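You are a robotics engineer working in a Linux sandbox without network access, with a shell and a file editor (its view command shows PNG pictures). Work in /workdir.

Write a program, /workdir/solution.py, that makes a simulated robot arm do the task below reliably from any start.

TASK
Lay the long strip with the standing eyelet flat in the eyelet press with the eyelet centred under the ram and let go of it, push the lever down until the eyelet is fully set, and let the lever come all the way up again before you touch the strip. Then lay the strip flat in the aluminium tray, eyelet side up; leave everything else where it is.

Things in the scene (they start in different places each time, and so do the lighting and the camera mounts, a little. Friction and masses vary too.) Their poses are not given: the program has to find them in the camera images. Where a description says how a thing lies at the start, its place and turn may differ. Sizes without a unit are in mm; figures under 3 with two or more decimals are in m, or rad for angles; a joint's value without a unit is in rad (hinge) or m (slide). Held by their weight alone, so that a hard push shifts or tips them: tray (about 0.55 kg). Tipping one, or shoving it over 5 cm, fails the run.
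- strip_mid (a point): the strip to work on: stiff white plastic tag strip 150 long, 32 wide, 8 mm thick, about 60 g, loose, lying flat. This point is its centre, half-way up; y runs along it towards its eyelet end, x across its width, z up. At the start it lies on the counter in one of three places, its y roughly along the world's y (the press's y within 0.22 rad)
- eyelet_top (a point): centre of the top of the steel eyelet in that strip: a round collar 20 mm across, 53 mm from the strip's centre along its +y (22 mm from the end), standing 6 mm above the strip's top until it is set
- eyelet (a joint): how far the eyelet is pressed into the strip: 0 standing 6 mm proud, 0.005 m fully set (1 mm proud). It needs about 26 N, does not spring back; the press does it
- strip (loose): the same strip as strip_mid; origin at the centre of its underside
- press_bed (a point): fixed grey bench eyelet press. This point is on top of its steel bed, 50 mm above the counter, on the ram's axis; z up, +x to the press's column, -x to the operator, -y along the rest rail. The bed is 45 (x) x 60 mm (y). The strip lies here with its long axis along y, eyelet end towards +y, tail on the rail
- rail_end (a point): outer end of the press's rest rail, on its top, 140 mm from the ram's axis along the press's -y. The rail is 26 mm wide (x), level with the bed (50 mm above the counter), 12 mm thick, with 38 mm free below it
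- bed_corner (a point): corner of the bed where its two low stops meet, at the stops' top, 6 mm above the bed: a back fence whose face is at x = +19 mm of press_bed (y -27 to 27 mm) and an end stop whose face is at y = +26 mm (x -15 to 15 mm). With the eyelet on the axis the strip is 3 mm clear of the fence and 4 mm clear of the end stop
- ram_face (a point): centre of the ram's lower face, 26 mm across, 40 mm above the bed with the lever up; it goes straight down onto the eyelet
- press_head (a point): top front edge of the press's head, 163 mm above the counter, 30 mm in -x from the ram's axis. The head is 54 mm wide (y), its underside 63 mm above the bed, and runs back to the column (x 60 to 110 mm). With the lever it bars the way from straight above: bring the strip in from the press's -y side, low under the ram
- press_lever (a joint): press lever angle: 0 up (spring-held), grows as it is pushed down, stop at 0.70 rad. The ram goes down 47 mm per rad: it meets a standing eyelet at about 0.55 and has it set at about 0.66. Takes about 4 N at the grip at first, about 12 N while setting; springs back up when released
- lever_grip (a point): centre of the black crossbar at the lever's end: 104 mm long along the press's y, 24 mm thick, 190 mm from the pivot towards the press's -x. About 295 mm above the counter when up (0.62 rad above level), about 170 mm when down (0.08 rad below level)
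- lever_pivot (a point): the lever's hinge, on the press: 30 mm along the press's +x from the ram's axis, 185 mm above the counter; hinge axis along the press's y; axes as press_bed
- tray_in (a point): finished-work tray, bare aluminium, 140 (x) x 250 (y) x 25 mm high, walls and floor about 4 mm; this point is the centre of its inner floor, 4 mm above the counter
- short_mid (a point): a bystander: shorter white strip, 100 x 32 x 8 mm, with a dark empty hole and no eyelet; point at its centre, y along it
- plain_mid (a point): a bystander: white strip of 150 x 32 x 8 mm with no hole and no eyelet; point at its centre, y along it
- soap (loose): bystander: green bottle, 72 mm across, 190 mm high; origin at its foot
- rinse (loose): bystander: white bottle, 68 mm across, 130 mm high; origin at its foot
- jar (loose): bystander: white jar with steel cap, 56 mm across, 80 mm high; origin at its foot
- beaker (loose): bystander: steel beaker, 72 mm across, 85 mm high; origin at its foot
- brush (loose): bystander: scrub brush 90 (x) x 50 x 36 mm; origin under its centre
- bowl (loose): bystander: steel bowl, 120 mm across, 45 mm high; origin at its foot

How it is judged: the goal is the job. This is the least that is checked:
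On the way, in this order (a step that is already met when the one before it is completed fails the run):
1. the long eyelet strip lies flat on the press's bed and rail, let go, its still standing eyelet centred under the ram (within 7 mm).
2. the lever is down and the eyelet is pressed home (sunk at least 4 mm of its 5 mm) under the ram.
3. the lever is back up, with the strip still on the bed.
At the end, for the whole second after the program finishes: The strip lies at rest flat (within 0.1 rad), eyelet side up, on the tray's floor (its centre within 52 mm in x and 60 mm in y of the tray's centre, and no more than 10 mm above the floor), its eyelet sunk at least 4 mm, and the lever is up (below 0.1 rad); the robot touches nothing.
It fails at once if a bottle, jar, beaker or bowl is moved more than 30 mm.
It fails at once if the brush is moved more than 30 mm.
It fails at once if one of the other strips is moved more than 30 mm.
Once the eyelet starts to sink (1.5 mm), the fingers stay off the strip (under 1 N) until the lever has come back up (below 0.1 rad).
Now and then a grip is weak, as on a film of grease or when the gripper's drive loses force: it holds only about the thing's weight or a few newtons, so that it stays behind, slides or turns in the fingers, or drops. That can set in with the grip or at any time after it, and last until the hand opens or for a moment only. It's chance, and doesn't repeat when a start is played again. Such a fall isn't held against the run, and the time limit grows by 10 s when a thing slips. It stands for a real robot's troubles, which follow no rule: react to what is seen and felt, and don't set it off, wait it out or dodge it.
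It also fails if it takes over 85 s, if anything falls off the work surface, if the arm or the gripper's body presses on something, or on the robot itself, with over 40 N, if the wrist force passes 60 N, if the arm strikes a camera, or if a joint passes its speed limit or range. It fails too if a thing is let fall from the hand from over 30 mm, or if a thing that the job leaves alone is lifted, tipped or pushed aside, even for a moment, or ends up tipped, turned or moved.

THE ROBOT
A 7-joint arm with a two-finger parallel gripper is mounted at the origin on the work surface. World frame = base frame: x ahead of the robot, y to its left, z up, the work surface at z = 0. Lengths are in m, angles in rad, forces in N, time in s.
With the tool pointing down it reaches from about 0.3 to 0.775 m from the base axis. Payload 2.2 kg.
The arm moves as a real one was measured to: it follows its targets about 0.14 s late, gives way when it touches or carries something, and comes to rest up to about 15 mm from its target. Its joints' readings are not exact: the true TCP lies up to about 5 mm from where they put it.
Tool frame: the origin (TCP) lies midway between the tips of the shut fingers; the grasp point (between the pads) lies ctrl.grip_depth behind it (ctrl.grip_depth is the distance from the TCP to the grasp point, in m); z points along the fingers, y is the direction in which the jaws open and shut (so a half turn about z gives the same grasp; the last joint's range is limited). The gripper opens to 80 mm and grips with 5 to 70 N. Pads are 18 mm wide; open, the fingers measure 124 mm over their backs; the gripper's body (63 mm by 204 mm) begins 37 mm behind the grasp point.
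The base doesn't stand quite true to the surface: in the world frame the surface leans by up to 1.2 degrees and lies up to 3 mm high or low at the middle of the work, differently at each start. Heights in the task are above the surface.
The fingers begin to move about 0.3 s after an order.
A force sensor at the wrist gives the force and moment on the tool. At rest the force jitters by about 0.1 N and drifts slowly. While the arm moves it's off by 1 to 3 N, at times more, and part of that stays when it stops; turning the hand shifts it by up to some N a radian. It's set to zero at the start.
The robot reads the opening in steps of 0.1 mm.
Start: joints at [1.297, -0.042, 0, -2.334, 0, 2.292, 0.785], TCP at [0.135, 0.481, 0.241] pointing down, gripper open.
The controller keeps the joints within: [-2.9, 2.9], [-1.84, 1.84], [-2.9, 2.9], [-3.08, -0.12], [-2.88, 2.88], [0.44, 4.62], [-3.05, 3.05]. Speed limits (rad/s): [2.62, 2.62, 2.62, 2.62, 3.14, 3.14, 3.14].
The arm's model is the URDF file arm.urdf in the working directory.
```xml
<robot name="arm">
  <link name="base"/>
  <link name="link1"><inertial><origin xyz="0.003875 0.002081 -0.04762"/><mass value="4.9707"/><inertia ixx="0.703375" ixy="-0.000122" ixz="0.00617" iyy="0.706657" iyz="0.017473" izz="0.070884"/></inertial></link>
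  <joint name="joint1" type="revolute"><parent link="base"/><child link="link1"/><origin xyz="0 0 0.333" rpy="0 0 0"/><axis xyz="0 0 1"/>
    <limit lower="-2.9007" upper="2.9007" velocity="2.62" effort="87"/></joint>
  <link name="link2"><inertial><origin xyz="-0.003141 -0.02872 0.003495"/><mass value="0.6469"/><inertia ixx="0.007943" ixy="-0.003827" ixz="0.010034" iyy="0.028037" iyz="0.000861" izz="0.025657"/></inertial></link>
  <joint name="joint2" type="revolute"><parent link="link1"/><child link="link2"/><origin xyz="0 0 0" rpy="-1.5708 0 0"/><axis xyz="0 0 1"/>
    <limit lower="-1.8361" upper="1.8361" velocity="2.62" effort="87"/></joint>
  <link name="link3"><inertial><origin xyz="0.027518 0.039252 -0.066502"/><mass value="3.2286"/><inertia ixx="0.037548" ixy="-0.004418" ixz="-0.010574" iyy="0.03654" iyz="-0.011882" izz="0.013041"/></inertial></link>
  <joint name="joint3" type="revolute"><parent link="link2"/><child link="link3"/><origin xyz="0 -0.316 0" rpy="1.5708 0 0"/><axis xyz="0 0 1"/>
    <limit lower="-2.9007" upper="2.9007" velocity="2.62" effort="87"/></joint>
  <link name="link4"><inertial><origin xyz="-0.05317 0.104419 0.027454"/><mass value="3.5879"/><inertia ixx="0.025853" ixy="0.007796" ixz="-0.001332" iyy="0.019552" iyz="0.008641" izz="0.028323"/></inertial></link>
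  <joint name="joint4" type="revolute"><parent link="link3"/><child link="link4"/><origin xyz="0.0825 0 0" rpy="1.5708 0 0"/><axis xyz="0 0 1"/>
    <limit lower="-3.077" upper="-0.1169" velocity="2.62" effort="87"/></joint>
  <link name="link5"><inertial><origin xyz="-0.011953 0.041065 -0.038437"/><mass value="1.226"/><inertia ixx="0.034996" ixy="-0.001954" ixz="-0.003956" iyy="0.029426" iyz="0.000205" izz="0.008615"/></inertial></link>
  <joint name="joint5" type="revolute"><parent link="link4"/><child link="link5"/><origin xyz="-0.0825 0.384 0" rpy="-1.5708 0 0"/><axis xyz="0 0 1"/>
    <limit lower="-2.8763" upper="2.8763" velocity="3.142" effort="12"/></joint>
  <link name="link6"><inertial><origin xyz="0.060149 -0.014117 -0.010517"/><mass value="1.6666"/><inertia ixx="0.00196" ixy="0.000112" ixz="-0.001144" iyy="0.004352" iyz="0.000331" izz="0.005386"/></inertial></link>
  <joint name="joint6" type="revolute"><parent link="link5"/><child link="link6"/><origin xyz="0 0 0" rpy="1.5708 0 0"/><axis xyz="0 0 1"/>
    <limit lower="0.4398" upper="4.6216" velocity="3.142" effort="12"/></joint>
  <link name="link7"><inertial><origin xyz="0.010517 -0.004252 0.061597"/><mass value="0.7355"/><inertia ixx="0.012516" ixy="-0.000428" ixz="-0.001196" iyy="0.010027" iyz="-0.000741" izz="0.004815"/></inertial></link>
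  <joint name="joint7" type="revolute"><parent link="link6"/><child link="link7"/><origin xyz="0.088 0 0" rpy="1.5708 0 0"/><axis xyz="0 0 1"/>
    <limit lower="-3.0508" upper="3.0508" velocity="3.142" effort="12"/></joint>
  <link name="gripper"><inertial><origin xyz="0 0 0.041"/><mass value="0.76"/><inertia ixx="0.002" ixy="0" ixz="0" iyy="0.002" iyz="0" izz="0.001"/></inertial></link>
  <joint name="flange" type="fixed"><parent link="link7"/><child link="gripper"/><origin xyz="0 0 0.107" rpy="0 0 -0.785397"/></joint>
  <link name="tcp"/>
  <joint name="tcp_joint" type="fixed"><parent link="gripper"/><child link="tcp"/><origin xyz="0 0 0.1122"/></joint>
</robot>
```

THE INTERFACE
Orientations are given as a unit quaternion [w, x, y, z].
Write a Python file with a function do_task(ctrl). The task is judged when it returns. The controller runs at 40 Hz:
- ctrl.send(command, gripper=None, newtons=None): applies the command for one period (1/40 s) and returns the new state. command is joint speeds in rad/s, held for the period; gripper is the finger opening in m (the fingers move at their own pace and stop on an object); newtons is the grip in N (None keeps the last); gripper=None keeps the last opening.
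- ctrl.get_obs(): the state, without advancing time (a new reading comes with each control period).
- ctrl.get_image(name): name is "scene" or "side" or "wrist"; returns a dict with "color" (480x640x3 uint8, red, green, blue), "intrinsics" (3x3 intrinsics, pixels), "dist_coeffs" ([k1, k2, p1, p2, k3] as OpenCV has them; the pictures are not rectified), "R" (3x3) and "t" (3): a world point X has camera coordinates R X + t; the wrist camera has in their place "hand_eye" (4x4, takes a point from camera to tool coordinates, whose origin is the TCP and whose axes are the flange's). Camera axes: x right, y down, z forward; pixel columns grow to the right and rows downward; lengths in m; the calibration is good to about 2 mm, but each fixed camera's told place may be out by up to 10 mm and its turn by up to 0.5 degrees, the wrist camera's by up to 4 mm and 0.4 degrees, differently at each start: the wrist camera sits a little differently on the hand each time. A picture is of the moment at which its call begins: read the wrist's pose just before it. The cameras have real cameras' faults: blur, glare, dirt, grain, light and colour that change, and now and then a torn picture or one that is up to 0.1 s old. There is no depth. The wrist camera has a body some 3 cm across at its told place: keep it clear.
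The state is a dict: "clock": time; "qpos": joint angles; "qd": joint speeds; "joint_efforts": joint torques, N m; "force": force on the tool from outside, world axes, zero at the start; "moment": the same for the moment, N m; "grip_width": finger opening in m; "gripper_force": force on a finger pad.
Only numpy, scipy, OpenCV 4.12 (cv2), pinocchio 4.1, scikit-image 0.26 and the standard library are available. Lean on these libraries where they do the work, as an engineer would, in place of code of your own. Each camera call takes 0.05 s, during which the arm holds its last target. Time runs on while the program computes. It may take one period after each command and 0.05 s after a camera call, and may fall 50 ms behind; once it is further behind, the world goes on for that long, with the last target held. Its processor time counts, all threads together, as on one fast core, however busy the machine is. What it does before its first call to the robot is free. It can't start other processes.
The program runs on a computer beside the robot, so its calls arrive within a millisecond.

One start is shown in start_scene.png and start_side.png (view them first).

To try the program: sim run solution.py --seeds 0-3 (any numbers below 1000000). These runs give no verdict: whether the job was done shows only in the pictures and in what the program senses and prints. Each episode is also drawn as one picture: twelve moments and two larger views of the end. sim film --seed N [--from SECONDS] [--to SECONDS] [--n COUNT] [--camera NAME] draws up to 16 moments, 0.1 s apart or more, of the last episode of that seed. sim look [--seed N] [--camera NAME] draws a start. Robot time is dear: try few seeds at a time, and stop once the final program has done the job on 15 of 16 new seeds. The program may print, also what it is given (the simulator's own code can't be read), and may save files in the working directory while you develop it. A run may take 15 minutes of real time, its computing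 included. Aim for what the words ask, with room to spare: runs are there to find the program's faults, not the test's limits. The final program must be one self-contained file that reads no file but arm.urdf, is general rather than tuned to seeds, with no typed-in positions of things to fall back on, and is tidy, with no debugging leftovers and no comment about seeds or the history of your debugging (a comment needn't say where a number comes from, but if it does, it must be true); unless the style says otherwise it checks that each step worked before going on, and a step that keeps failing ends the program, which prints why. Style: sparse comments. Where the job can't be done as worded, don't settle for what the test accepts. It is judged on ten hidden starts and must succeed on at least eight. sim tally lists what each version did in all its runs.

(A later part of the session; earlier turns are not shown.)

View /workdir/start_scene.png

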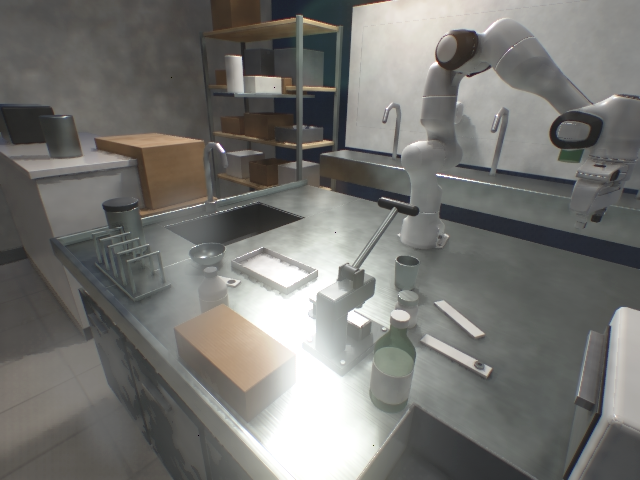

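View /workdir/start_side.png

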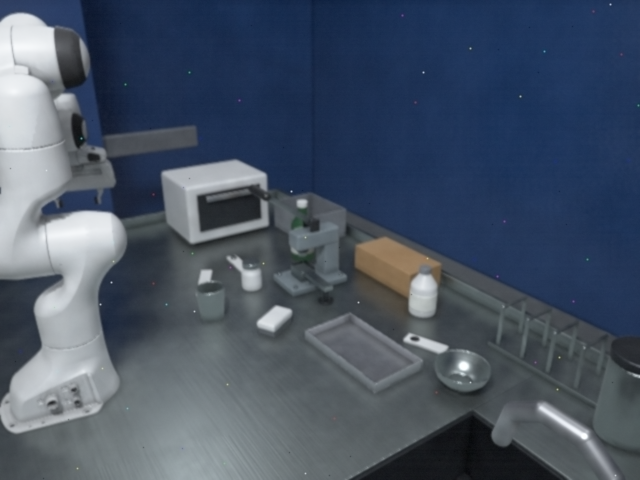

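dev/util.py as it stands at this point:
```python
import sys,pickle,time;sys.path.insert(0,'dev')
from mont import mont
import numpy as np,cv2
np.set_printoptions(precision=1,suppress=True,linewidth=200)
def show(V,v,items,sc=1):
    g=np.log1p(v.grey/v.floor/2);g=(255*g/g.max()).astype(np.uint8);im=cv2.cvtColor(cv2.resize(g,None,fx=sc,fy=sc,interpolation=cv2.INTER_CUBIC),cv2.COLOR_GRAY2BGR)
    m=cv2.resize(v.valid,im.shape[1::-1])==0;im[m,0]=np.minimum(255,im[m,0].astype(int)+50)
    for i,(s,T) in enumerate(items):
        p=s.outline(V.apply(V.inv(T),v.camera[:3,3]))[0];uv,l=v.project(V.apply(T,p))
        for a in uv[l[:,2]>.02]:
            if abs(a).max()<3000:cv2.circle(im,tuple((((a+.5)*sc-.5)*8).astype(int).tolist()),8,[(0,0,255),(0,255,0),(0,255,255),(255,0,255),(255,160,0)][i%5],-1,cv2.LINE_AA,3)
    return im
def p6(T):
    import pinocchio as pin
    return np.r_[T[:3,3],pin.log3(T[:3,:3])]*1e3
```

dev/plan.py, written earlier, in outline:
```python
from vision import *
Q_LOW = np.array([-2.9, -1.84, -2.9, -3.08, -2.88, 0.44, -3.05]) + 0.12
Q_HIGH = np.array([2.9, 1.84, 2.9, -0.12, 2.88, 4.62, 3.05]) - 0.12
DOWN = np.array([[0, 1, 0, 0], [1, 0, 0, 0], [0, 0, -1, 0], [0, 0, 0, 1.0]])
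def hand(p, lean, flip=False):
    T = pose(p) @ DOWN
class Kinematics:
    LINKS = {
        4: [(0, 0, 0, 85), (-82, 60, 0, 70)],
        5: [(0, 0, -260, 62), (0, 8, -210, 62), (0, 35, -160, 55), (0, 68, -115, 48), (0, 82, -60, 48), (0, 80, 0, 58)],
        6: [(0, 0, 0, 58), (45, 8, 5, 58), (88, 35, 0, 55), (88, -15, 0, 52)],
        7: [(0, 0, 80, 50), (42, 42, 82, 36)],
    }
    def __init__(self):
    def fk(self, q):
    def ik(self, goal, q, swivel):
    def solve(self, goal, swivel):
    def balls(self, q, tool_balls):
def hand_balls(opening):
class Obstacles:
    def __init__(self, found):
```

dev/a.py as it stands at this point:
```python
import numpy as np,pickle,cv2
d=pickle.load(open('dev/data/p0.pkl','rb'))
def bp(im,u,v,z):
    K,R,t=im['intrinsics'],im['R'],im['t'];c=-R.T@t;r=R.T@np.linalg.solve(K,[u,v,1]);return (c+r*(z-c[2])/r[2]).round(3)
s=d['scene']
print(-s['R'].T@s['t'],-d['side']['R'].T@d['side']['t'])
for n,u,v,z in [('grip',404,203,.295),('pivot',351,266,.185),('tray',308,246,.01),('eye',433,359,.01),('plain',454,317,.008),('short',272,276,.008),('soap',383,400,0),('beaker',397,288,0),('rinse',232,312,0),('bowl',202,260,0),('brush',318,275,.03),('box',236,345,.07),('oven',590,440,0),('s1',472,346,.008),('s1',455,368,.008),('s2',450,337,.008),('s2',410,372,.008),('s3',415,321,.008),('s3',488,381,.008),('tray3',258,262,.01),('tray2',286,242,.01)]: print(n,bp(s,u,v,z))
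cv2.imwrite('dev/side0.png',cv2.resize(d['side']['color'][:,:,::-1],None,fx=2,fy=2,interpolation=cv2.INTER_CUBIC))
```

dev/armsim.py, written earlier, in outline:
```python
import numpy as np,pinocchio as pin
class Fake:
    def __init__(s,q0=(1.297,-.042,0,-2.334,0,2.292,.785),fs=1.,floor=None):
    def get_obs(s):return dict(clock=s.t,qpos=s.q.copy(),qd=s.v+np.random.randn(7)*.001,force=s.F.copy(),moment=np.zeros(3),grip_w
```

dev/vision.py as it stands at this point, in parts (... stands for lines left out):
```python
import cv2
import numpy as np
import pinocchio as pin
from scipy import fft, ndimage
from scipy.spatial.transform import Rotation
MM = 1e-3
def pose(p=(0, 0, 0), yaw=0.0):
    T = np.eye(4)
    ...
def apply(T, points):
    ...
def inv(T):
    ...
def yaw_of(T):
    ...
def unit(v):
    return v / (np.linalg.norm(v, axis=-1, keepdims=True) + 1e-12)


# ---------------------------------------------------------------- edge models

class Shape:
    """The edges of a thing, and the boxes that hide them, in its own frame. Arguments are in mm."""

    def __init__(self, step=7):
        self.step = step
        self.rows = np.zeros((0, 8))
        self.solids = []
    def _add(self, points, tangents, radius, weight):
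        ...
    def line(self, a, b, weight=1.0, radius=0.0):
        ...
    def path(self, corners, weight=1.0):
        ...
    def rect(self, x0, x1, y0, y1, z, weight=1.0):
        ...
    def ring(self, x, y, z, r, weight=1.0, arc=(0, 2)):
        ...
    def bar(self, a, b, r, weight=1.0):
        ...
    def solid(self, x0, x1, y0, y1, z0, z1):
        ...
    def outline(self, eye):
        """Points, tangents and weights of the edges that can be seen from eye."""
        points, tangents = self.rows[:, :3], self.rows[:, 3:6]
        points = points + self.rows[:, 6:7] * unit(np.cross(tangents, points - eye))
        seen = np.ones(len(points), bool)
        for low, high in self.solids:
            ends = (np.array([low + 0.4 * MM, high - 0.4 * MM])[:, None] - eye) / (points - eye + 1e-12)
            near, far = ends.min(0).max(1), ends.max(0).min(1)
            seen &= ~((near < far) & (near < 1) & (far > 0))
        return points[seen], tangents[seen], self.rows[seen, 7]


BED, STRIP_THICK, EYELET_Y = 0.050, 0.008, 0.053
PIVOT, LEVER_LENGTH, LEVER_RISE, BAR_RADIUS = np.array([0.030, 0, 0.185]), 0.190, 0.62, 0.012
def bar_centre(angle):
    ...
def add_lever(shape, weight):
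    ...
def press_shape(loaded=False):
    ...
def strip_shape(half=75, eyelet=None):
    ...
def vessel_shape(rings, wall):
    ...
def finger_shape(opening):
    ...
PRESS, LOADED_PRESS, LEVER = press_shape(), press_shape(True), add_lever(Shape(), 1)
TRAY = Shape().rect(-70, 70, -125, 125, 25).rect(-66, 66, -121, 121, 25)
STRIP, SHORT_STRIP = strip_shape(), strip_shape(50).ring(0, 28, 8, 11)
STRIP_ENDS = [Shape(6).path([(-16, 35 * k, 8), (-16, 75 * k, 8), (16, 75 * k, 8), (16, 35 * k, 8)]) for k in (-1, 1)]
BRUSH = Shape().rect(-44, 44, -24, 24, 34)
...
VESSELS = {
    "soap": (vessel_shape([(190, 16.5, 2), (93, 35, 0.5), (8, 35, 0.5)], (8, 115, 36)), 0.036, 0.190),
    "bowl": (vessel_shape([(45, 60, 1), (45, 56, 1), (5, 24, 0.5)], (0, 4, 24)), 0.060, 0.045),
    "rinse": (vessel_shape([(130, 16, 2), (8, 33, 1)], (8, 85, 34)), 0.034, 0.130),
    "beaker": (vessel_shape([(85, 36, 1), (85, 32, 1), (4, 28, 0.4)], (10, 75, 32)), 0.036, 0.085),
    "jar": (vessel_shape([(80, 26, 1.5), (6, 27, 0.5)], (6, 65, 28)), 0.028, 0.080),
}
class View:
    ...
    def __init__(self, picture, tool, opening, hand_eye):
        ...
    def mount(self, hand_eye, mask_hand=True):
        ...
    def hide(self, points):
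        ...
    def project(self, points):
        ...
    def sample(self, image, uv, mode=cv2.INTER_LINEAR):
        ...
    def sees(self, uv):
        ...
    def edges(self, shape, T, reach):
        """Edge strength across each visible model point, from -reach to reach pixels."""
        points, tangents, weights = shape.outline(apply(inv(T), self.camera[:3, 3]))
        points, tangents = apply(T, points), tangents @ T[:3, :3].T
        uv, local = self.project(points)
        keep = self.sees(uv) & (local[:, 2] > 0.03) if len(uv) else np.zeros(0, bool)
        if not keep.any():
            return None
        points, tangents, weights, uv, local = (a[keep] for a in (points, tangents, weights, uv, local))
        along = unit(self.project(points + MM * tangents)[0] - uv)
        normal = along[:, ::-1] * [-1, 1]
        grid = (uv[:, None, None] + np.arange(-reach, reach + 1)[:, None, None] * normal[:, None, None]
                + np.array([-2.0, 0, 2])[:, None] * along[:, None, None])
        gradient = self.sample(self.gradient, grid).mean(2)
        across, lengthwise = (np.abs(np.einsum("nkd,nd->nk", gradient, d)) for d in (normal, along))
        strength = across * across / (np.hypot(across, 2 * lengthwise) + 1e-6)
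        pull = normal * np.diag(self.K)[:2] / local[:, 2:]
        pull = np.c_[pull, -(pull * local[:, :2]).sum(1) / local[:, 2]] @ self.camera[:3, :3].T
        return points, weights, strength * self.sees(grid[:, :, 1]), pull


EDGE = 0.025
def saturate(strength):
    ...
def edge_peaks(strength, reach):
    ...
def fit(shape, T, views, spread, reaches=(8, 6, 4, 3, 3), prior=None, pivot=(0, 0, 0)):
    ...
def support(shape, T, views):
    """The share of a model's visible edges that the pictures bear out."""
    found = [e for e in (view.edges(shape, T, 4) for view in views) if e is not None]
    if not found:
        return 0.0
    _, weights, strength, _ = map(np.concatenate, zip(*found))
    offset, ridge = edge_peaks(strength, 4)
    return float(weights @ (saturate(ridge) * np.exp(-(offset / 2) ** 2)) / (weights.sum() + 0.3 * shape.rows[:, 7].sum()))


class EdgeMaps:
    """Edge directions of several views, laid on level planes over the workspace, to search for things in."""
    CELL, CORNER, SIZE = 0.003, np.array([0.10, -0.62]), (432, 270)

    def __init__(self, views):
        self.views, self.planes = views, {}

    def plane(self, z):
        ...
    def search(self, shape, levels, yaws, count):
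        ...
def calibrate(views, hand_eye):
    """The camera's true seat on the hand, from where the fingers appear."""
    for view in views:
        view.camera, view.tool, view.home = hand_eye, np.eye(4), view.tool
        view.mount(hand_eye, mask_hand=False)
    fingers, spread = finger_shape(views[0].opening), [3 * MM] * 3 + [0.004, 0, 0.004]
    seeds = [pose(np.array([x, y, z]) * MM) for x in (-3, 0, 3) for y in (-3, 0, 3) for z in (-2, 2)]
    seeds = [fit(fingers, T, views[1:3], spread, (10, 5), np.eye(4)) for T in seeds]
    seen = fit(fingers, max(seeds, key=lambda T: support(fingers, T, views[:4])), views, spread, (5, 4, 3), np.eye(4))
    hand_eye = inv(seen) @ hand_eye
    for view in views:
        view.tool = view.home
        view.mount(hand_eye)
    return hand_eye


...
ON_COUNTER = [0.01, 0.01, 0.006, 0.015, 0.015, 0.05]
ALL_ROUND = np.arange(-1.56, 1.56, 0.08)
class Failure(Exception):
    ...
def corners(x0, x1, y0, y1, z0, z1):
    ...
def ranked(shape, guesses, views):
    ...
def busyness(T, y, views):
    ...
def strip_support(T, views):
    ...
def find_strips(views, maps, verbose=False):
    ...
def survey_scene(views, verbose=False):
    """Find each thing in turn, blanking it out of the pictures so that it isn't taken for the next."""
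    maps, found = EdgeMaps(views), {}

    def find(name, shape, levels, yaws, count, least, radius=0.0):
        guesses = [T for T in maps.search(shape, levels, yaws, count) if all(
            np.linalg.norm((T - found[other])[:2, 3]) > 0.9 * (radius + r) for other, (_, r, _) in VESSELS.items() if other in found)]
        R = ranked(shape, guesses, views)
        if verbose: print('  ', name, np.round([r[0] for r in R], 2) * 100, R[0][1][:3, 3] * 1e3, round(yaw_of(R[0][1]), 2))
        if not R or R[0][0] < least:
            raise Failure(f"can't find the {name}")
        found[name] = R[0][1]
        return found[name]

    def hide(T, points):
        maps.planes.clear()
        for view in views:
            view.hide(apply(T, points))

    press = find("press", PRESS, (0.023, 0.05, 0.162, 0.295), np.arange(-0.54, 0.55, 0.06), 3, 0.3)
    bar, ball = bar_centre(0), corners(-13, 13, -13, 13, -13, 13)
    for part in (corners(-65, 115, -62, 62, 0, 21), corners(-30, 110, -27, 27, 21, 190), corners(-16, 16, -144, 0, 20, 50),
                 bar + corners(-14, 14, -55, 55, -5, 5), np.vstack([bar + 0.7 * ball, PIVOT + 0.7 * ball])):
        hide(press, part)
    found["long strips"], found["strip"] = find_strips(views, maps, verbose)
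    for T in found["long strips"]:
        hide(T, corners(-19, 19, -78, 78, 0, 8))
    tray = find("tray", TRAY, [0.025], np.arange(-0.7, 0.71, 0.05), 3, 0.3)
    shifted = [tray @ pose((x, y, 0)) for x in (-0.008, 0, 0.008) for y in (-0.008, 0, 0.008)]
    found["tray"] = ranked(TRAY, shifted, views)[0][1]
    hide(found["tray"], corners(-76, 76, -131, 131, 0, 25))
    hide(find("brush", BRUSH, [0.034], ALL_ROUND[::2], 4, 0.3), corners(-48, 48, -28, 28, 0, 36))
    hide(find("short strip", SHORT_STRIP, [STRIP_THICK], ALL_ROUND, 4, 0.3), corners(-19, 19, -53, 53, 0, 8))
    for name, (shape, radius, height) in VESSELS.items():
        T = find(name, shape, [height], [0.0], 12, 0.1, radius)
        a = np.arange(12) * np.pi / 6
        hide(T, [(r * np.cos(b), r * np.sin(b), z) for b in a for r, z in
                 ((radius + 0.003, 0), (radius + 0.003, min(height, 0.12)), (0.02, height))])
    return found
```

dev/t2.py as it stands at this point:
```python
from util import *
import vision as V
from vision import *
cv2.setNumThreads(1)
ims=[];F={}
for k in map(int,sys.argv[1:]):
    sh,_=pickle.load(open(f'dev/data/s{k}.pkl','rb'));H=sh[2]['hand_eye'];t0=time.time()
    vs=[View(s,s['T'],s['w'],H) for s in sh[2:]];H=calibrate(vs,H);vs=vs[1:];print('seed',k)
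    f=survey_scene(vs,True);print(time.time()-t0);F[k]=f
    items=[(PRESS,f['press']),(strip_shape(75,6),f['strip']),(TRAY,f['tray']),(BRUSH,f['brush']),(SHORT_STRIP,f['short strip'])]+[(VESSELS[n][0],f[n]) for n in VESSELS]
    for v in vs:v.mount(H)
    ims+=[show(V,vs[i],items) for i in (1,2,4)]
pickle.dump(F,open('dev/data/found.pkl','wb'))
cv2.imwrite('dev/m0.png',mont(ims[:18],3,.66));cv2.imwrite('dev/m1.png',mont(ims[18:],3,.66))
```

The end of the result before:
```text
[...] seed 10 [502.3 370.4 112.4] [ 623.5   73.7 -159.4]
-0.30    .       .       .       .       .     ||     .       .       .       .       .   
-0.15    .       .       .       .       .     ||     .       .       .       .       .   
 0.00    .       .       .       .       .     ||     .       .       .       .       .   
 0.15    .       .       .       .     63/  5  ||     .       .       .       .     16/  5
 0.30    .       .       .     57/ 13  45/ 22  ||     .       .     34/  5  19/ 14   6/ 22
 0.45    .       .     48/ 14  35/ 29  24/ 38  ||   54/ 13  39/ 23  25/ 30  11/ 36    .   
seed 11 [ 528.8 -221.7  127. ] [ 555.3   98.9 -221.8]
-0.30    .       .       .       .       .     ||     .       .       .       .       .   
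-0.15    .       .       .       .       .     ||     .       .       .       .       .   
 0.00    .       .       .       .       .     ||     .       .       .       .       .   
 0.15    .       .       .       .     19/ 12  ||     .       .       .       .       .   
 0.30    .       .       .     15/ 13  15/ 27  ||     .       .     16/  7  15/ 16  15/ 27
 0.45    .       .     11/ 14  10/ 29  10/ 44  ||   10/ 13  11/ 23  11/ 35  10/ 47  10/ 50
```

```bash
cd /workdir; cat > dev/t4.py <<'E'
from util import *
from plan import *
F=pickle.load(open('dev/data/found.pkl','rb'));K=Kinematics();hb=hand_balls(.048)
F[4]['jar']=pose((.475,.165,0));F[6]['brush']=pose((.45,-.05,0))
ON='base head col cheek ram bed brush t t t t soap bowl rinse beak jar bar rod'.split()
BN=['4']*2+['5a','5b','5c','5d','5e','5f']+['6a','6b','6c','6d','7a','7b']+['H']*66+['C']*2+['F']*6
for k,f in F.items():
    if k not in map(int,sys.argv[1:]):continue
    if f['bowl'][1,3]>0:f['bowl']=pose((.66,-.45,0))
    O=Obstacles(f);P=f['press']@pose((0,-.053,.05));print('seed',k,p6(f['strip'])[[0,1,5]],p6(f['press'])[[0,1,5]])
    offs=(0,.02,.04,.06)
    for nm,S in (('pick',f['strip']),('place',P)):
      for lean in (-.3,-.15,0,.15,.3,.45,.6):
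        row=[]
        for flip in (0,1):
            for off in offs:
                G=hand((0,-off,.001+.009*abs(np.sin(lean))),lean,flip);best=(-1,)
                for sw in (-1.2,-.8,-.4,0,.4,.8,1.2):
                    q=K.solve(S@G,sw)
                    if q is None:continue
                    g=O.gaps(K.balls(q,hb)[:(-6 if S is P else None)]);i,j=np.unravel_index(g.argmin(),g.shape)
                    best=max(best,(g.min(),sw,ON[i],BN[j]))
                row.append('%3d %4.1f %-5s%-2s'%(best[0]*1e3,*best[1:]) if len(best)>1 else ' '*16)
            row.append('||')
        print('%-5s %5.2f'%(nm,lean),' '.join(row))
E
python3 dev/t4.py 1 2 3 7 8
```

```text
seed 1 [518.6 349.3  58.6] [550.  123.9 186.3]
pick  -0.30  71 -0.8 jar  H   51 -0.8 jar  H   31 -0.8 jar  H   11 -0.8 jar  H  ||  67 -1.2 jar  C   51 -0.8 jar  H   31 -0.8 jar  H   11 -0.8 jar  H  ||
pick  -0.15  62 -0.8 jar  H   42 -0.8 jar  H   22 -0.8 jar  H    2 -0.4 jar  H  ||  55 -0.8 jar  C   42 -0.8 jar  H   22 -0.8 jar  H    2 -0.4 jar  H  ||
pick   0.00  53 -0.8 jar  H   33 -0.4 jar  H   13 -0.4 jar  H   -6 -0.4 jar  H  ||  45 -0.8 jar  C   33 -0.4 jar  H   13 -0.4 jar  H   -6 -0.4 jar  H  ||
pick   0.15  42  0.0 jar  H   22  0.0 jar  H    2  0.0 jar  H  -14  0.0 jar  H  ||  38 -0.4 jar  C   22  0.0 jar  H    2  0.0 jar  H  -14  0.0 jar  H  ||
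pick   0.30  27  0.4 jar  H    9 -0.4 jar  H   -8  0.4 jar  H  -22  1.2 jar  H  ||  27  0.4 jar  H    9 -0.4 jar  H   -8  0.4 jar  H  -22  0.4 jar  H  ||
pick   0.45  13 -0.4 jar  H   -4 -1.2 jar  H  -18 -0.4 jar  H  -29  1.2 jar  H  ||  13 -0.4 jar  H   -4 -1.2 jar  H  -18 -0.4 jar  H  -29 -0.4 jar  H  ||
pick   0.60   0  0.0 jar  H  -14  0.4 jar  H  -27  0.0 jar  H  -36 -1.2 rod  6c ||   0  0.0 jar  H  -14  0.4 jar  H  -27  0.0 jar  H  -36 -1.2 rod  6c ||
place -0.30 -38 -1.2 rod  7a -40 -1.2 head C  -36  0.8 bar  5f -32  0.4 bar  5e || -38 -1.2 rod  7a -36 -1.2 rod  6b -37  0.4 rod  5f -32  0.4 bar  5e ||
place -0.15 -36 -1.2 head C  -42  0.8 head C  -35 -0.4 bar  5e -26  1.2 bar  5f || -34 -1.2 cheek7a -35 -0.4 rod  6a -35 -0.4 bar  5e -30 -0.8 rod  6a ||
place  0.00 -36  0.0 head C  -41  1.2 head C  -23  1.2 bar  5f -10  1.2 bar  5f || -33  0.0 rod  5f -25 -0.4 rod  5f -26 -0.8 rod  6a -17 -1.2 rod  6a ||
place  0.15 -31 -0.4 head C  -27 -0.8 head C   -7 -0.8 head C    7  1.2 bar  5f || -23 -0.4 rod  6a -16 -0.8 rod  6a  -2 -0.8 rod  5f   7  1.2 bar  5f ||
place  0.30 -23  0.0 head C  -11 -1.2 head C    8 -0.8 head C   28 -0.8 head C  ||  -4 -0.8 rod  6a   8 -1.2 bar  5c  17 -0.8 bar  6a  31 -0.8 bar  6a ||
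place  0.45 -14  0.8 head C    4 -1.2 head C   24  0.4 head C   44 -0.4 head C  ||  16 -0.8 bar  6a  28 -0.8 bar  6a  42  0.0 rod  5f  52  0.0 brushH  ||
place  0.60   2  0.4 head C   21  0.4 head C   41  0.4 head C   49  0.4 brushH  ||  30  0.4 head H   43  0.4 brushH   43  0.4 brushH   47  0.4 t    C  ||
seed 2 [630.2 281.1 -79.4] [ 630.7   88.3 -189.6]
pick  -0.30  -8 -0.4 soap H  -19  0.8 soap H  -21  0.8 soap H  -20  0.8 soap H  ||  -8 -0.4 soap H  -19 -0.4 soap H  -21 -0.4 soap H  -20 -0.4 soap H  ||
pick  -0.15 -14 -0.4 soap H  -21  0.4 soap H  -17  0.4 soap H  -21  0.4 soap H  || -14 -0.4 soap H  -21 -0.4 soap H  -17 -1.2 soap H  -21 -1.2 soap H  ||
pick   0.00 -19 -0.4 soap H  -19  0.4 soap H  -19 -0.4 soap H  -19  0.4 soap H  || -19 -0.4 soap H  -19 -0.4 soap H  -19 -0.4 soap H  -19 -0.4 soap H  ||
pick   0.15 -21 -0.4 soap H  -17 -0.4 soap H  -21 -0.4 soap H  -14 -1.2 soap H  || -21 -0.4 soap H  -17 -0.4 soap H  -21 -0.4 soap H  -14 -1.2 soap H  ||
pick   0.30 -20 -1.2 soap H  -21 -1.2 soap H  -19 -0.8 soap H   -8 -0.8 soap H  || -20 -1.2 soap H  -21 -1.2 soap H  -19 -0.8 soap H   -8 -0.8 soap H  ||
pick   0.45 -20 -0.4 soap H  -21 -0.4 soap H  -18  0.0 rod  6c -35  0.0 rod  6c || -20 -0.4 soap H  -21 -0.4 soap H  -18  0.0 rod  6c -35  0.0 rod  6c ||
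pick   0.60 -21 -0.8 soap H  -33  0.4 rod  6c -53  0.4 rod  6c -52  0.0 rod  6c || -21 -0.8 soap H  -33  0.4 rod  6c -53  0.4 rod  6c -52  0.0 rod  6c ||
place -0.30 -38  0.0 rod  7a -40  0.0 head C  -36 -0.8 rod  6a -26  1.2 bar  5f || -38 -1.2 rod  7a -37 -0.4 bar  5e -36 -0.8 rod  6a -31  0.0 bar  5e ||
place -0.15 -41 -0.4 bar  5e -42 -0.8 head C  -35  1.2 head C  -15  1.2 head C  || -41 -0.4 bar  5e -38 -0.8 rod  6a -38  0.0 rod  5f -34  0.0 bar  5f ||
place  0.00 -36  1.2 head C  -41 -1.2 head C  -21  1.2 head C   -1  1.2 head C  || -36 -0.4 bar  5e -30 -0.8 rod  5f -28 -1.2 rod  5f -25  0.4 bar  5f ||
place  0.15 -31  1.2 head C  -27 -0.8 head C   -7  0.8 head C   12  0.8 head C  || -21 -0.8 rod  5f -20 -1.2 bar  5d  -2  0.8 bar  5f  12  0.8 bar  5f ||
place  0.30 -23 -0.8 head C  -11  0.8 head C    8 -0.8 head C   28  1.2 head C  ||  -8 -0.8 rod  5f  -1 -0.8 rod  5f  10 -0.8 rod  5f  23  0.8 bar  5f ||
place  0.45 -14  0.8 head C    4 -0.4 head C   24 -0.4 head C   44 -0.4 head C  ||  13 -0.8 bar  6a  27 -0.8 bar  6a  36 -0.4 bar  5e  62  1.2 brushH  ||
place  0.60   2 -0.4 head C   21  0.8 head C   41  0.4 head C   58  0.4 brushH  ||  30  1.2 head H   50  1.2 head H   57 -0.4 brushH   58  0.4 brushH  ||
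seed 3 [ 461.   189.2 -393.8] [659.4  78.6  18.9]
pick  -0.30   1  0.4 jar  H   20  0.4 jar  H   37 -0.8 jar  C   21  1.2 beak H  ||   1 -0.8 jar  H   20 -0.8 jar  H   38 -1.2 jar  H   21 -0.8 beak H  ||
pick  -0.15  12 -0.8 jar  H   32 -1.2 jar  H   32  0.4 beak H   12 -1.2 beak H  ||  12 -0.8 jar  H   32 -1.2 jar  H   26 -1.2 beak C   12 -1.2 beak H  ||
pick   0.00  23 -0.8 jar  H   37 -0.4 bar  6c  23 -1.2 beak H    3  1.2 beak H  ||  23 -0.8 jar  H   25 -1.2 beak C   16 -1.2 beak C    3 -0.8 beak H  ||
pick   0.15  32 -0.4 jar  H   31 -0.8 beak H   11  0.0 beak H   -7 -0.4 beak H  ||  27 -0.8 beak C   16 -1.2 beak C   10  0.0 beak C   -7 -0.4 beak H  ||
pick   0.30  37  1.2 beak H   18 -0.8 beak H    1  1.2 beak H  -17  1.2 beak H  ||  20 -1.2 beak C   12 -0.4 beak C    1 -0.8 beak H  -17 -0.4 beak H  ||
pick   0.45  22  0.4 beak H    4  0.8 beak H   -8  0.0 beak H  -22  0.8 beak H  ||  16  0.4 beak C    4  0.8 beak H   -8  0.0 beak H  -22  0.8 beak H  ||
pick   0.60  10  0.8 beak H   -9  1.2 beak H  -17  1.2 beak H  -30 -0.8 beak H  ||   9 -1.2 beak 7b  -9  1.2 beak H  -17  1.2 beak H  -30 -0.8 beak H  ||
place -0.30 -38 -1.2 rod  7a -40  0.4 head C  -34  0.0 bar  5e -29  0.4 rod  5f || -38 -1.2 rod  7a -34  0.0 cheek7a -34  0.0 bar  5e -29  0.4 rod  5f ||
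place -0.15 -38  0.0 bar  5e -42  0.8 head C  -37 -0.8 rod  6a -29  1.2 bar  5f || -38  0.0 bar  5e -40  0.0 rod  5f -37 -0.8 rod  6a -34  0.4 bar  5f ||
place  0.00 -36 -0.4 head C  -41  1.2 head C  -25 -1.2 rod  6a -11  1.2 bar  5f || -32 -0.4 rod  6a -33 -0.8 rod  6a -25 -1.2 rod  6a -11  1.2 bar  5f ||
place  0.15 -31 -0.4 head C  -27 -0.8 head C   -7  1.2 head C    7  1.2 bar  5f || -25 -0.4 rod  5f -13 -1.2 bar  5d  -7  1.2 bar  5f   7  1.2 bar  5f ||
place  0.30 -23  0.0 head C  -11  0.0 head C    8  1.2 head C   28  1.2 head C  ||  -6 -0.8 bar  6a   3 -0.8 bar  6a  14 -0.8 bar  5d  28  1.2 bar  5f ||
place  0.45 -14 -0.8 head C    4 -0.8 head C   24 -0.4 head C   44  1.2 head C  ||  13 -0.4 rod  5f  25 -0.4 bar  5e  34  1.2 bar  5f  50  1.2 bar  5f ||
place  0.60   2  0.8 head C   21  0.8 head C   41  0.8 head C   61  0.4 head C  ||  30 -0.4 head H   41  1.2 bar  5f  57  1.2 bar  5f  74  1.2 bar  5f ||
seed 7 [382.5 224.7  32.4] [ 651.4    8.9 -126.6]
pick  -0.30  57  1.2 jar  H   37 -0.8 jar  H   17  1.2 jar  H   -2 -0.8 jar  H  ||  57 -0.8 jar  H   37 -0.8 jar  H   17 -1.2 jar  H   -2 -0.8 jar  H  ||
pick  -0.15  48 -0.8 jar  H   28  0.8 jar  H    8  1.2 jar  H  -10  0.4 jar  H  ||  48 -0.8 jar  H   28 -0.8 jar  H    8 -0.4 jar  H  -10 -0.4 jar  H  ||
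pick   0.00  39 -0.8 jar  H   19  0.4 jar  H    0  0.4 jar  H  -19  0.0 jar  H  ||  35 -0.8 beak C   19 -1.2 jar  H    0 -1.2 jar  H  -19  0.0 jar  H  ||
pick   0.15  27  0.8 jar  H    8 -0.4 jar  H   -8 -0.8 jar  H  -26 -0.4 jar  H  ||  23 -1.2 beak C    8 -0.4 jar  H   -8 -0.8 jar  H  -26 -0.4 jar  H  ||
pick   0.30  17 -0.8 jar  H   -2  1.2 jar  H  -15 -1.2 jar  H  -30 -1.2 jar  H  ||  15 -0.8 beak C   -2  0.4 jar  H  -15 -1.2 jar  H  -30 -1.2 jar  H  ||
pick   0.45   3  0.0 jar  H  -12 -1.2 jar  H  -22 -1.2 jar  H  -29 -1.2 jar  H  ||   3  0.0 jar  H  -12 -1.2 jar  H  -22 -1.2 jar  H  -29 -1.2 jar  H  ||
pick   0.60  -8  0.8 jar  H  -20  0.8 jar  H  -26  0.4 jar  H  -26  0.0 jar  H  ||  -8  0.8 jar  H  -20  0.8 jar  H  -26  0.4 jar  H  -26  0.0 jar  H  ||
place -0.30 -38 -1.2 rod  7a -40 -1.2 head C  -36  0.0 rod  5f -31  0.4 bar  5f || -38 -1.2 rod  7a -34  0.0 cheek7a -36  0.0 rod  5f -31  0.4 bar  5f ||
place -0.15 -37  0.0 bar  5e -42  0.8 head C  -35 -0.8 rod  6a -23  1.2 bar  5f || -37  0.0 bar  5e -43  0.0 rod  5f -35 -0.8 rod  6a -34 -1.2 rod  6a ||
place  0.00 -36 -0.4 head C  -41  1.2 head C  -21  1.2 head C   -4  1.2 bar  5f || -30 -0.4 rod  6a -32 -0.8 rod  6a -25 -1.2 rod  6a -20  0.8 bar  5f ||
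place  0.15 -31 -0.4 head C  -27  1.2 head C   -7  1.2 head C   12  1.2 head C  || -25 -0.8 rod  6a -13 -1.2 rod  6a   0  1.2 bar  5f  14  1.2 rinseH  ||
place  0.30 -23 -0.8 head C  -11 -0.8 head C    8 -0.8 head C   12  1.2 rinseH  ||  -5 -1.2 bar  5d   4  1.2 bar  5f  16  1.2 rinseH   12  1.2 rinseH  ||
place  0.45 -14 -0.8 head C    4 -0.8 head C   13 -0.8 rinseH   12 -0.8 rinseH  ||  13 -0.4 bar  6a  17 -0.8 rinseH   13 -0.8 rinseH   12 -0.8 rinseH  ||
place  0.60   2  0.8 head C   13  1.2 rinseH   12  1.2 rinseH   11  0.8 rinseH  ||  21  1.2 rinseH   13  1.2 rinseH   12  1.2 rinseH   11  0.8 rinseH  ||
seed 8 [ 471.2  211.1 -299.8] [580.5  70.7 115.3]
pick  -0.30  55 -0.4 base H   42 -0.4 base H   24 -1.2 jar  H    5 -0.8 jar  H  ||  55 -1.2 base H   42 -1.2 base H   24 -1.2 jar  H    5 -0.8 jar  H  ||
pick  -0.15  47 -0.4 base H   35 -0.8 base H   15 -0.4 jar  H   -4  0.4 jar  H  ||  47 -1.2 base H   35 -0.8 base H   15 -0.4 jar  H   -4 -0.4 jar  H  ||
pick   0.00  38  0.0 base H   26  0.0 jar  H    7 -0.8 jar  H  -12 -0.4 jar  H  ||  38 -0.4 base H   26 -0.4 jar  H    7 -0.8 jar  H  -12 -0.4 jar  H  ||
pick   0.15  20  0.0 bar  6c   3  0.0 bar  6c -11  0.4 bar  6c -22  0.8 bar  6c ||  20  0.0 bar  6c   3  0.0 bar  6c -11  0.0 bar  6c -22  0.0 bar  6c ||
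pick   0.30  -4 -0.4 bar  6c -14  1.2 bar  6c -18  0.0 bar  6c -28  0.0 jar  H  ||  -4 -0.4 bar  6c -14  0.0 bar  6c -18  0.0 bar  6c -28  0.0 jar  H  ||
pick   0.45  -6  1.2 bar  6c  -5  1.2 jar  H  -19  0.4 jar  H  -34  0.0 jar  H  ||  -6  0.4 bar  6c  -5  0.0 jar  H  -19  0.4 jar  H  -34  0.0 jar  H  ||
pick   0.60  -5 -1.2 jar  H  -14 -1.2 jar  H  -26  0.8 jar  H  -35  0.0 jar  H  ||  -5 -1.2 jar  H  -14 -1.2 jar  H  -26  0.8 jar  H  -35  0.0 jar  H  ||
place -0.30 -38 -1.2 rod  7a -40 -1.2 head C  -35  0.8 bar  5f -32  0.4 bar  5e || -38 -1.2 rod  7a -36 -1.2 rod  6b -38  0.4 rod  5f -32  0.4 bar  5e ||
place -0.15 -36 -1.2 head C  -42  0.8 head C  -35 -0.4 head C  -29  1.2 bar  5f || -34 -1.2 cheek7a -37 -0.4 rod  6a -34 -0.4 bar  5e -31 -0.8 rod  6a ||
place  0.00 -35  0.0 head C  -41  1.2 head C  -26 -0.8 rod  6a -14  1.2 bar  5f || -31  0.0 rod  5f -26 -0.4 rod  6a -26 -0.8 rod  6a -14  1.2 bar  5f ||
place  0.15 -31 -0.4 head C  -27 -0.8 head C   -7 -0.8 head C    5 -0.8 rod  5f || -24 -0.4 rod  6a -16 -0.8 rod  6a  -1 -0.8 rod  5f   5 -0.8 rod  5f ||
place  0.30 -23 -0.4 head C  -11 -1.2 head C    8 -0.8 head C   28 -0.8 head C  ||  -4 -0.8 rod  6a   7 -0.8 bar  6a  17 -0.8 bar  6a  31 -0.8 bar  6a ||
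place  0.45 -14  0.0 head C    4  0.4 head C   24  0.4 head C   44 -0.4 head C  ||  15 -0.8 bar  6a  28 -0.8 bar  6a  42  0.0 bar  5e  48  0.0 brushH  ||
place  0.60   2  0.4 head C   21  0.8 head C   41  0.8 head C   43 -0.4 brushH  ||  30  0.4 head H   43  0.4 brushH   43  0.4 brushH   43 -0.4 brushH  ||
```

```bash
cd /workdir; cat > solution.py <<'E'
"""Set the eyelet of a tag strip in a bench press, then lay the strip in the tray.

Things are found by fitting edge models to wrist pictures, heights are found by touch, and every
grasp and route is checked for clearance against what was found.
"""
import itertools
from collections import namedtuple

import cv2
import numpy as np
import pinocchio as pin
from scipy import fft, ndimage
from scipy.sparse import csgraph

MM = 1e-3
DT = 1 / 40

BED, TRAY_FLOOR = 0.050, 0.004
STRIP_HALF, STRIP_WIDTH, STRIP_THICK, EYELET_Y = 0.075, 0.032, 0.008, 0.053
PIVOT, LEVER_LENGTH, LEVER_RISE, BAR_RADIUS = np.array([0.030, 0, 0.185]), 0.190, 0.62, 0.012
WORK_LOW, WORK_HIGH = np.array([0.22, -0.53]), np.array([0.84, 0.53])
OPEN, GRIP_NEWTONS = 0.048, 40


class Failure(Exception):
    pass


class Slip(Exception):
    pass


# ---------------------------------------------------------------- geometry

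def pose(p=(0, 0, 0), yaw=0.0, pitch=0.0):
    T = np.eye(4)
    T[:3, :3] = pin.exp3(np.array([0.0, 0.0, yaw])) @ pin.exp3(np.array([pitch, 0.0, 0.0]))
    T[:3, 3] = p
    return T


def hand(p, lean):
    """Tool pose with the jaws along x, the camera on the +y side and the wrist leaning to -y."""
    return pose(p, pitch=lean) @ np.array([[0, 1, 0, 0], [1, 0, 0, 0], [0, 0, -1, 0], [0, 0, 0, 1.0]])


def apply(T, points):
    return np.asarray(points) @ T[:3, :3].T + T[:3, 3]


def inv(T):
    return np.linalg.inv(T)


def raised(T, height):
    return pose((0, 0, height)) @ T


def yaw_of(T):
    return np.arctan2(T[1, 0], T[0, 0])


def apart(A, B):
    return np.linalg.norm((A - B)[:2, 3])


def unit(v):
    return v / (np.linalg.norm(v, axis=-1, keepdims=True) + 1e-12)


def corners(x0, x1, y0, y1, z0, z1):
    return np.array(list(itertools.product((x0, x1), (y0, y1), (z0, z1)))) * MM


def bar_centre(angle):
    return PIVOT + LEVER_LENGTH * np.array([-np.cos(LEVER_RISE - angle), 0, np.sin(LEVER_RISE - angle)])


# ---------------------------------------------------------------- edge models

class Shape:
    """The edges of a thing, and the boxes that hide them, in its own frame. Arguments are in mm."""

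    def __init__(self, step=7):
        self.step = step
        self.rows = np.zeros((0, 8))
        self.solids = []

    def _add(self, points, tangents, radius, weight):
        n = len(points)
        rows = np.c_[points * MM, np.broadcast_to(unit(tangents), (n, 3)), np.full(n, radius * MM), np.full(n, weight)]
        self.rows = np.vstack([self.rows, rows])
        return self

    def line(self, a, b, weight=1.0, radius=0.0):
        a, b = np.array(a, float), np.array(b, float)
        n = max(1, round(np.linalg.norm(b - a) / self.step))
        return self._add(a + np.outer((np.arange(n) + 0.5) / n, b - a), b - a, radius, weight)

    def path(self, points, weight=1.0):
        for a, b in zip(points, points[1:]):
            self.line(a, b, weight)
        return self

    def rect(self, x0, x1, y0, y1, z, weight=1.0):
        return self.path([(x0, y0, z), (x1, y0, z), (x1, y1, z), (x0, y1, z), (x0, y0, z)], weight)

    def ring(self, x, y, z, r, weight=1.0, arc=(0, 2)):
        span = np.pi * (arc[1] - arc[0])
        n = max(round(1.3 * span), round(span * r / self.step))
        a = np.pi * arc[0] + span * (np.arange(n) + 0.5) / n
        c, s = np.cos(a), np.sin(a)
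        return self._add(np.c_[x + r * c, y + r * s, np.full(n, z)], np.c_[-s, c, np.zeros(n)], 0, weight)

    def bar(self, a, b, r, weight=1.0):
        return self.line(a, b, weight, r).line(a, b, weight, -r)

    def solid(self, x0, x1, y0, y1, z0, z1):
        self.solids.append(np.array([[x0, y0, z0], [x1, y1, z1]]) * MM)
        return self

    def outline(self, eye):
        """Points, tangents and weights of the edges that can be seen from eye."""
        points, tangents = self.rows[:, :3], self.rows[:, 3:6]
        points = points + self.rows[:, 6:7] * unit(np.cross(tangents, points - eye))
        seen = np.ones(len(points), bool)
        for low, high in self.solids:
            ends = (np.array([low + 0.4 * MM, high - 0.4 * MM])[:, None] - eye) / (points - eye + 1e-12)
            near, far = ends.min(0).max(1), ends.max(0).min(1)
            seen &= ~((near < far) & (near < 1) & (far > 0))
        return points[seen], tangents[seen], self.rows[seen, 7]


def add_lever(shape, weight):
    x, _, z = centre = bar_centre(0) / MM
    shape.bar((x, -40, z), (x, 40, z), 12, weight)
    shape.ring(x, 40, z, 12, weight, (0, 1)).ring(x, -40, z, 12, weight, (1, 2))
    return shape.bar(0.85 * PIVOT / MM + 0.15 * centre, 0.1 * PIVOT / MM + 0.9 * centre, 7, weight / 2)


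def press_shape():
    """Origin on the counter, under the ram. The rounded edges of the casting count for less."""
    s = Shape()
    s.solid(-65, 115, -62, 62, 0, 21).rect(-65, 115, -62, 62, 21, 0.4)
    for x in (-51, 100):
        s.ring(x, -48, 26, 6).ring(x, 48, 26, 6)
    s.solid(-22.5, 22.5, -30, 30, 21, 50).solid(-13, 13, -140, -30, 38, 50)
    s.path([(-22.5, 30, 50), (-22.5, -30, 50), (-13, -30, 50), (-13, -140, 50)])
    s.path([(22.5, -30, 50), (13, -30, 50), (13, -140, 50)])
    s.line((-13, -140, 50), (13, -140, 50), 2).ring(0, -126, 4, 21)
    s.solid(-30, 110, -27, 27, 113, 163).rect(-30, 110, -27, 27, 162, 0.4).line((-28, -27, 114), (60, -27, 114), 0.4)
    s.solid(60, 110, -27, 27, 21, 113).line((60, -26, 25), (60, -26, 110), 0.4)
    s.solid(14, 44, -25, 25, 163, 197)
    return add_lever(s, 0.6)


def strip_shape(half, step=6):
    s = Shape(step)
    for side in (-1, 1):
        s.line((16 * side, -half, 8), (16 * side, half, 8)).line((-15, half * side, 8), (15, half * side, 8), 2)
    return s


def eyelet_strip_shape(proud):
    return strip_shape(75, 3).ring(0, 53, 8 + proud, 10).ring(0, 53, 8 + proud, 4.5)


def vessel_shape(rings, wall):
    s = Shape()
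    for z, r, weight in rings:
        s.ring(0, 0, z, r, weight)
    z0, z1, r = wall
    return s.bar((0, 0, z0), (0, 0, z1), r, 0.6).solid(-0.7 * r, 0.7 * r, -0.7 * r, 0.7 * r, z0, z1)


def finger_shape(opening):
    s = Shape(2.5)
    for side in (-1, 1):
        for points in ([(7.5, 1, -2), (7.5, 13.9, -2), (8.6, 13.7, -17)],
                       [(7.5, 9.3, -2), (8.8, 8.2, -17.7), (-8.8, 7.7, -17.7), (-8.8, 0.3, -17.7), (-8.8, 0, -10)]):
            s.path([(x, side * (opening / MM / 2 + y), z) for x, y, z in points])
    return s


PRESS, LEVER = press_shape(), add_lever(Shape(4), 1)
TRAY = Shape().rect(-70, 70, -125, 125, 25).rect(-66, 66, -121, 121, 25)
BRUSH = Shape().rect(-44, 44, -24, 24, 34)
LONG_STRIP, SHORT_STRIP = strip_shape(75), strip_shape(50).ring(0, 28, 8, 11)
STRIP_ENDS = [Shape(6).path([(-16, 35 * k, 8), (-16, 75 * k, 8), (16, 75 * k, 8), (16, 35 * k, 8)]) for k in (-1, 1)]
STANDING, PRESSED = eyelet_strip_shape(6), eyelet_strip_shape(1)
Vessel = namedtuple("Vessel", "shape radius height")
VESSELS = {
    "soap": Vessel(vessel_shape([(190, 16.5, 2), (93, 35, 0.5), (8, 35, 0.5)], (8, 115, 36)), 0.036, 0.190),
    "bowl": Vessel(vessel_shape([(45, 60, 1), (45, 56, 1), (5, 24, 0.5)], (0, 4, 24)), 0.060, 0.045),
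    "rinse": Vessel(vessel_shape([(130, 16, 2), (8, 33, 1)], (8, 85, 34)), 0.034, 0.130),
    "beaker": Vessel(vessel_shape([(85, 36, 1), (85, 32, 1), (4, 28, 0.4)], (10, 75, 32)), 0.036, 0.085),
    "jar": Vessel(vessel_shape([(80, 26, 1.5), (6, 27, 0.5)], (6, 65, 28)), 0.028, 0.080),
}


# ---------------------------------------------------------------- pictures

EDGE = 0.025  # contrast per pixel that counts as half an edge


class View:
    """A rectified wrist picture, its contrast gradient, and a mask of the pixels that may be used."""

    def __init__(self, pictures, tool, opening):
        self.K, self.tool, self.opening = pictures[0]["intrinsics"], tool, opening
        grey = sum(p["color"].astype(np.float32) for p in pictures) @ np.float32([0.3, 0.45, 0.25]) / len(pictures)
        self.grey = cv2.GaussianBlur(cv2.undistort(grey, self.K, pictures[0]["dist_coeffs"]), (0, 0), 1.0)
        self.floor = 0.1 * float(self.grey.mean()) + 3.0
        level = cv2.blur(cv2.blur(self.grey, (13, 13)), (13, 13)) + self.floor
        self.gradient = cv2.merge([cv2.Sobel(self.grey, -1, 1 - k, k, scale=1 / 8) / level for k in (0, 1)])

    def place(self, camera):
        self.camera = camera
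        self.valid = np.zeros(self.grey.shape, np.uint8)
        self.valid[4:-4, 4:-4] = 1
        return self

    def mount(self, hand_eye):
        self.place(self.tool @ hand_eye)
        gap = self.opening / MM / 2
        for side in (-1, 1):
            for profile in ([(-1, 1), (16, 1), (-1, -19), (17, -19)], [(8, -17), (18, -17), (8, -46), (28, -46)]):
                self.hide(self.tool, np.array([(x, side * (gap + y), z) for x in (-11, 11) for y, z in profile]) * MM)
        self.hide(self.tool, corners(0, 19, -100, 100, -46, -45))
        return self

    def hide(self, T, points):
        uv, local = self.project(apply(T, points))
        if local[:, 2].min() > 0.01:
            cv2.fillConvexPoly(self.valid, cv2.convexHull(uv.astype(np.int32)), 0)

    def project(self, points):
        local = (points - self.camera[:3, 3]) @ self.camera[:3, :3]
        return local[..., :2] / np.maximum(local[..., 2:], 0.01) * np.diag(self.K)[:2] + self.K[:2, 2], local

    @staticmethod
    def sample(image, uv, mode=cv2.INTER_LINEAR):
        values = cv2.remap(image, uv.reshape(len(uv), -1, 2).astype(np.float32), None, mode)
        return values.reshape(uv.shape[:-1] + image.shape[2:])

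    def sees(self, uv):
        return self.sample(self.valid, uv, cv2.INTER_NEAREST) > 0

    def edges(self, shape, T, reach):
        """For each visible model point: its weight, the edge strength across it, and its pixels of shift per metre."""
        points, tangents, weights = shape.outline(apply(inv(T), self.camera[:3, 3]))
        points, tangents = apply(T, points), tangents @ T[:3, :3].T
        uv, local = self.project(points)
        keep = self.sees(uv) & (local[:, 2] > 0.03)
        if not keep.any():
            return None
        points, tangents, weights, uv, local = (a[keep] for a in (points, tangents, weights, uv, local))
        along = unit(self.project(points + MM * tangents)[0] - uv)
        normal = along[:, ::-1] * [-1, 1]
        grid = (uv[:, None, None] + np.arange(-reach, reach + 1)[:, None, None] * normal[:, None, None]
                + np.array([-2.0, 0, 2])[:, None] * along[:, None, None])
        gradient = self.sample(self.gradient, grid).mean(2)
        across, lengthwise = (np.einsum("nkd,nd->nk", gradient, d) for d in (normal, along))
        strength = across * across / (np.hypot(across, 2 * lengthwise) + 1e-6)
        pull = normal * np.diag(self.K)[:2] / local[:, 2:]
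        pull = np.c_[pull, -(pull * local[:, :2]).sum(1) / local[:, 2]] @ self.camera[:3, :3].T
        return points, weights, strength * self.sees(grid[:, :, 1]), pull


def match_edges(shape, T, views, reach):
    """The nearest strong edge within reach pixels of each model point: its offset and how sure it is."""
    found = [e for e in (view.edges(shape, T, reach) for view in views) if e is not None]
    if not found:
        return None
    points, weights, strength, pull = map(np.concatenate, zip(*found))
    offsets = np.arange(1 - reach, reach)
    left, mid, right = strength[:, :-2], strength[:, 1:-1], strength[:, 2:]
    ridge = mid * ((mid >= left) & (mid > right))
    k = np.argmax(np.sqrt(ridge) * np.exp(-1.5 * (offsets / reach) ** 2), 1)
    left, mid, right, ridge = (a[np.arange(len(k)), k] for a in (left, mid, right, ridge))
    offset = offsets[k] + np.clip(0.5 * (right - left) / (2 * mid - left - right + 1e-9), -0.5, 0.5)
    return points, weights, pull, offset, ridge ** 2 / (ridge ** 2 + EDGE ** 2)


def fit(shape, T, views, spread, reaches, prior=None):
    """Pull a model onto the pictures' edges. spread: how far it may shift and turn from prior, on its own axes."""
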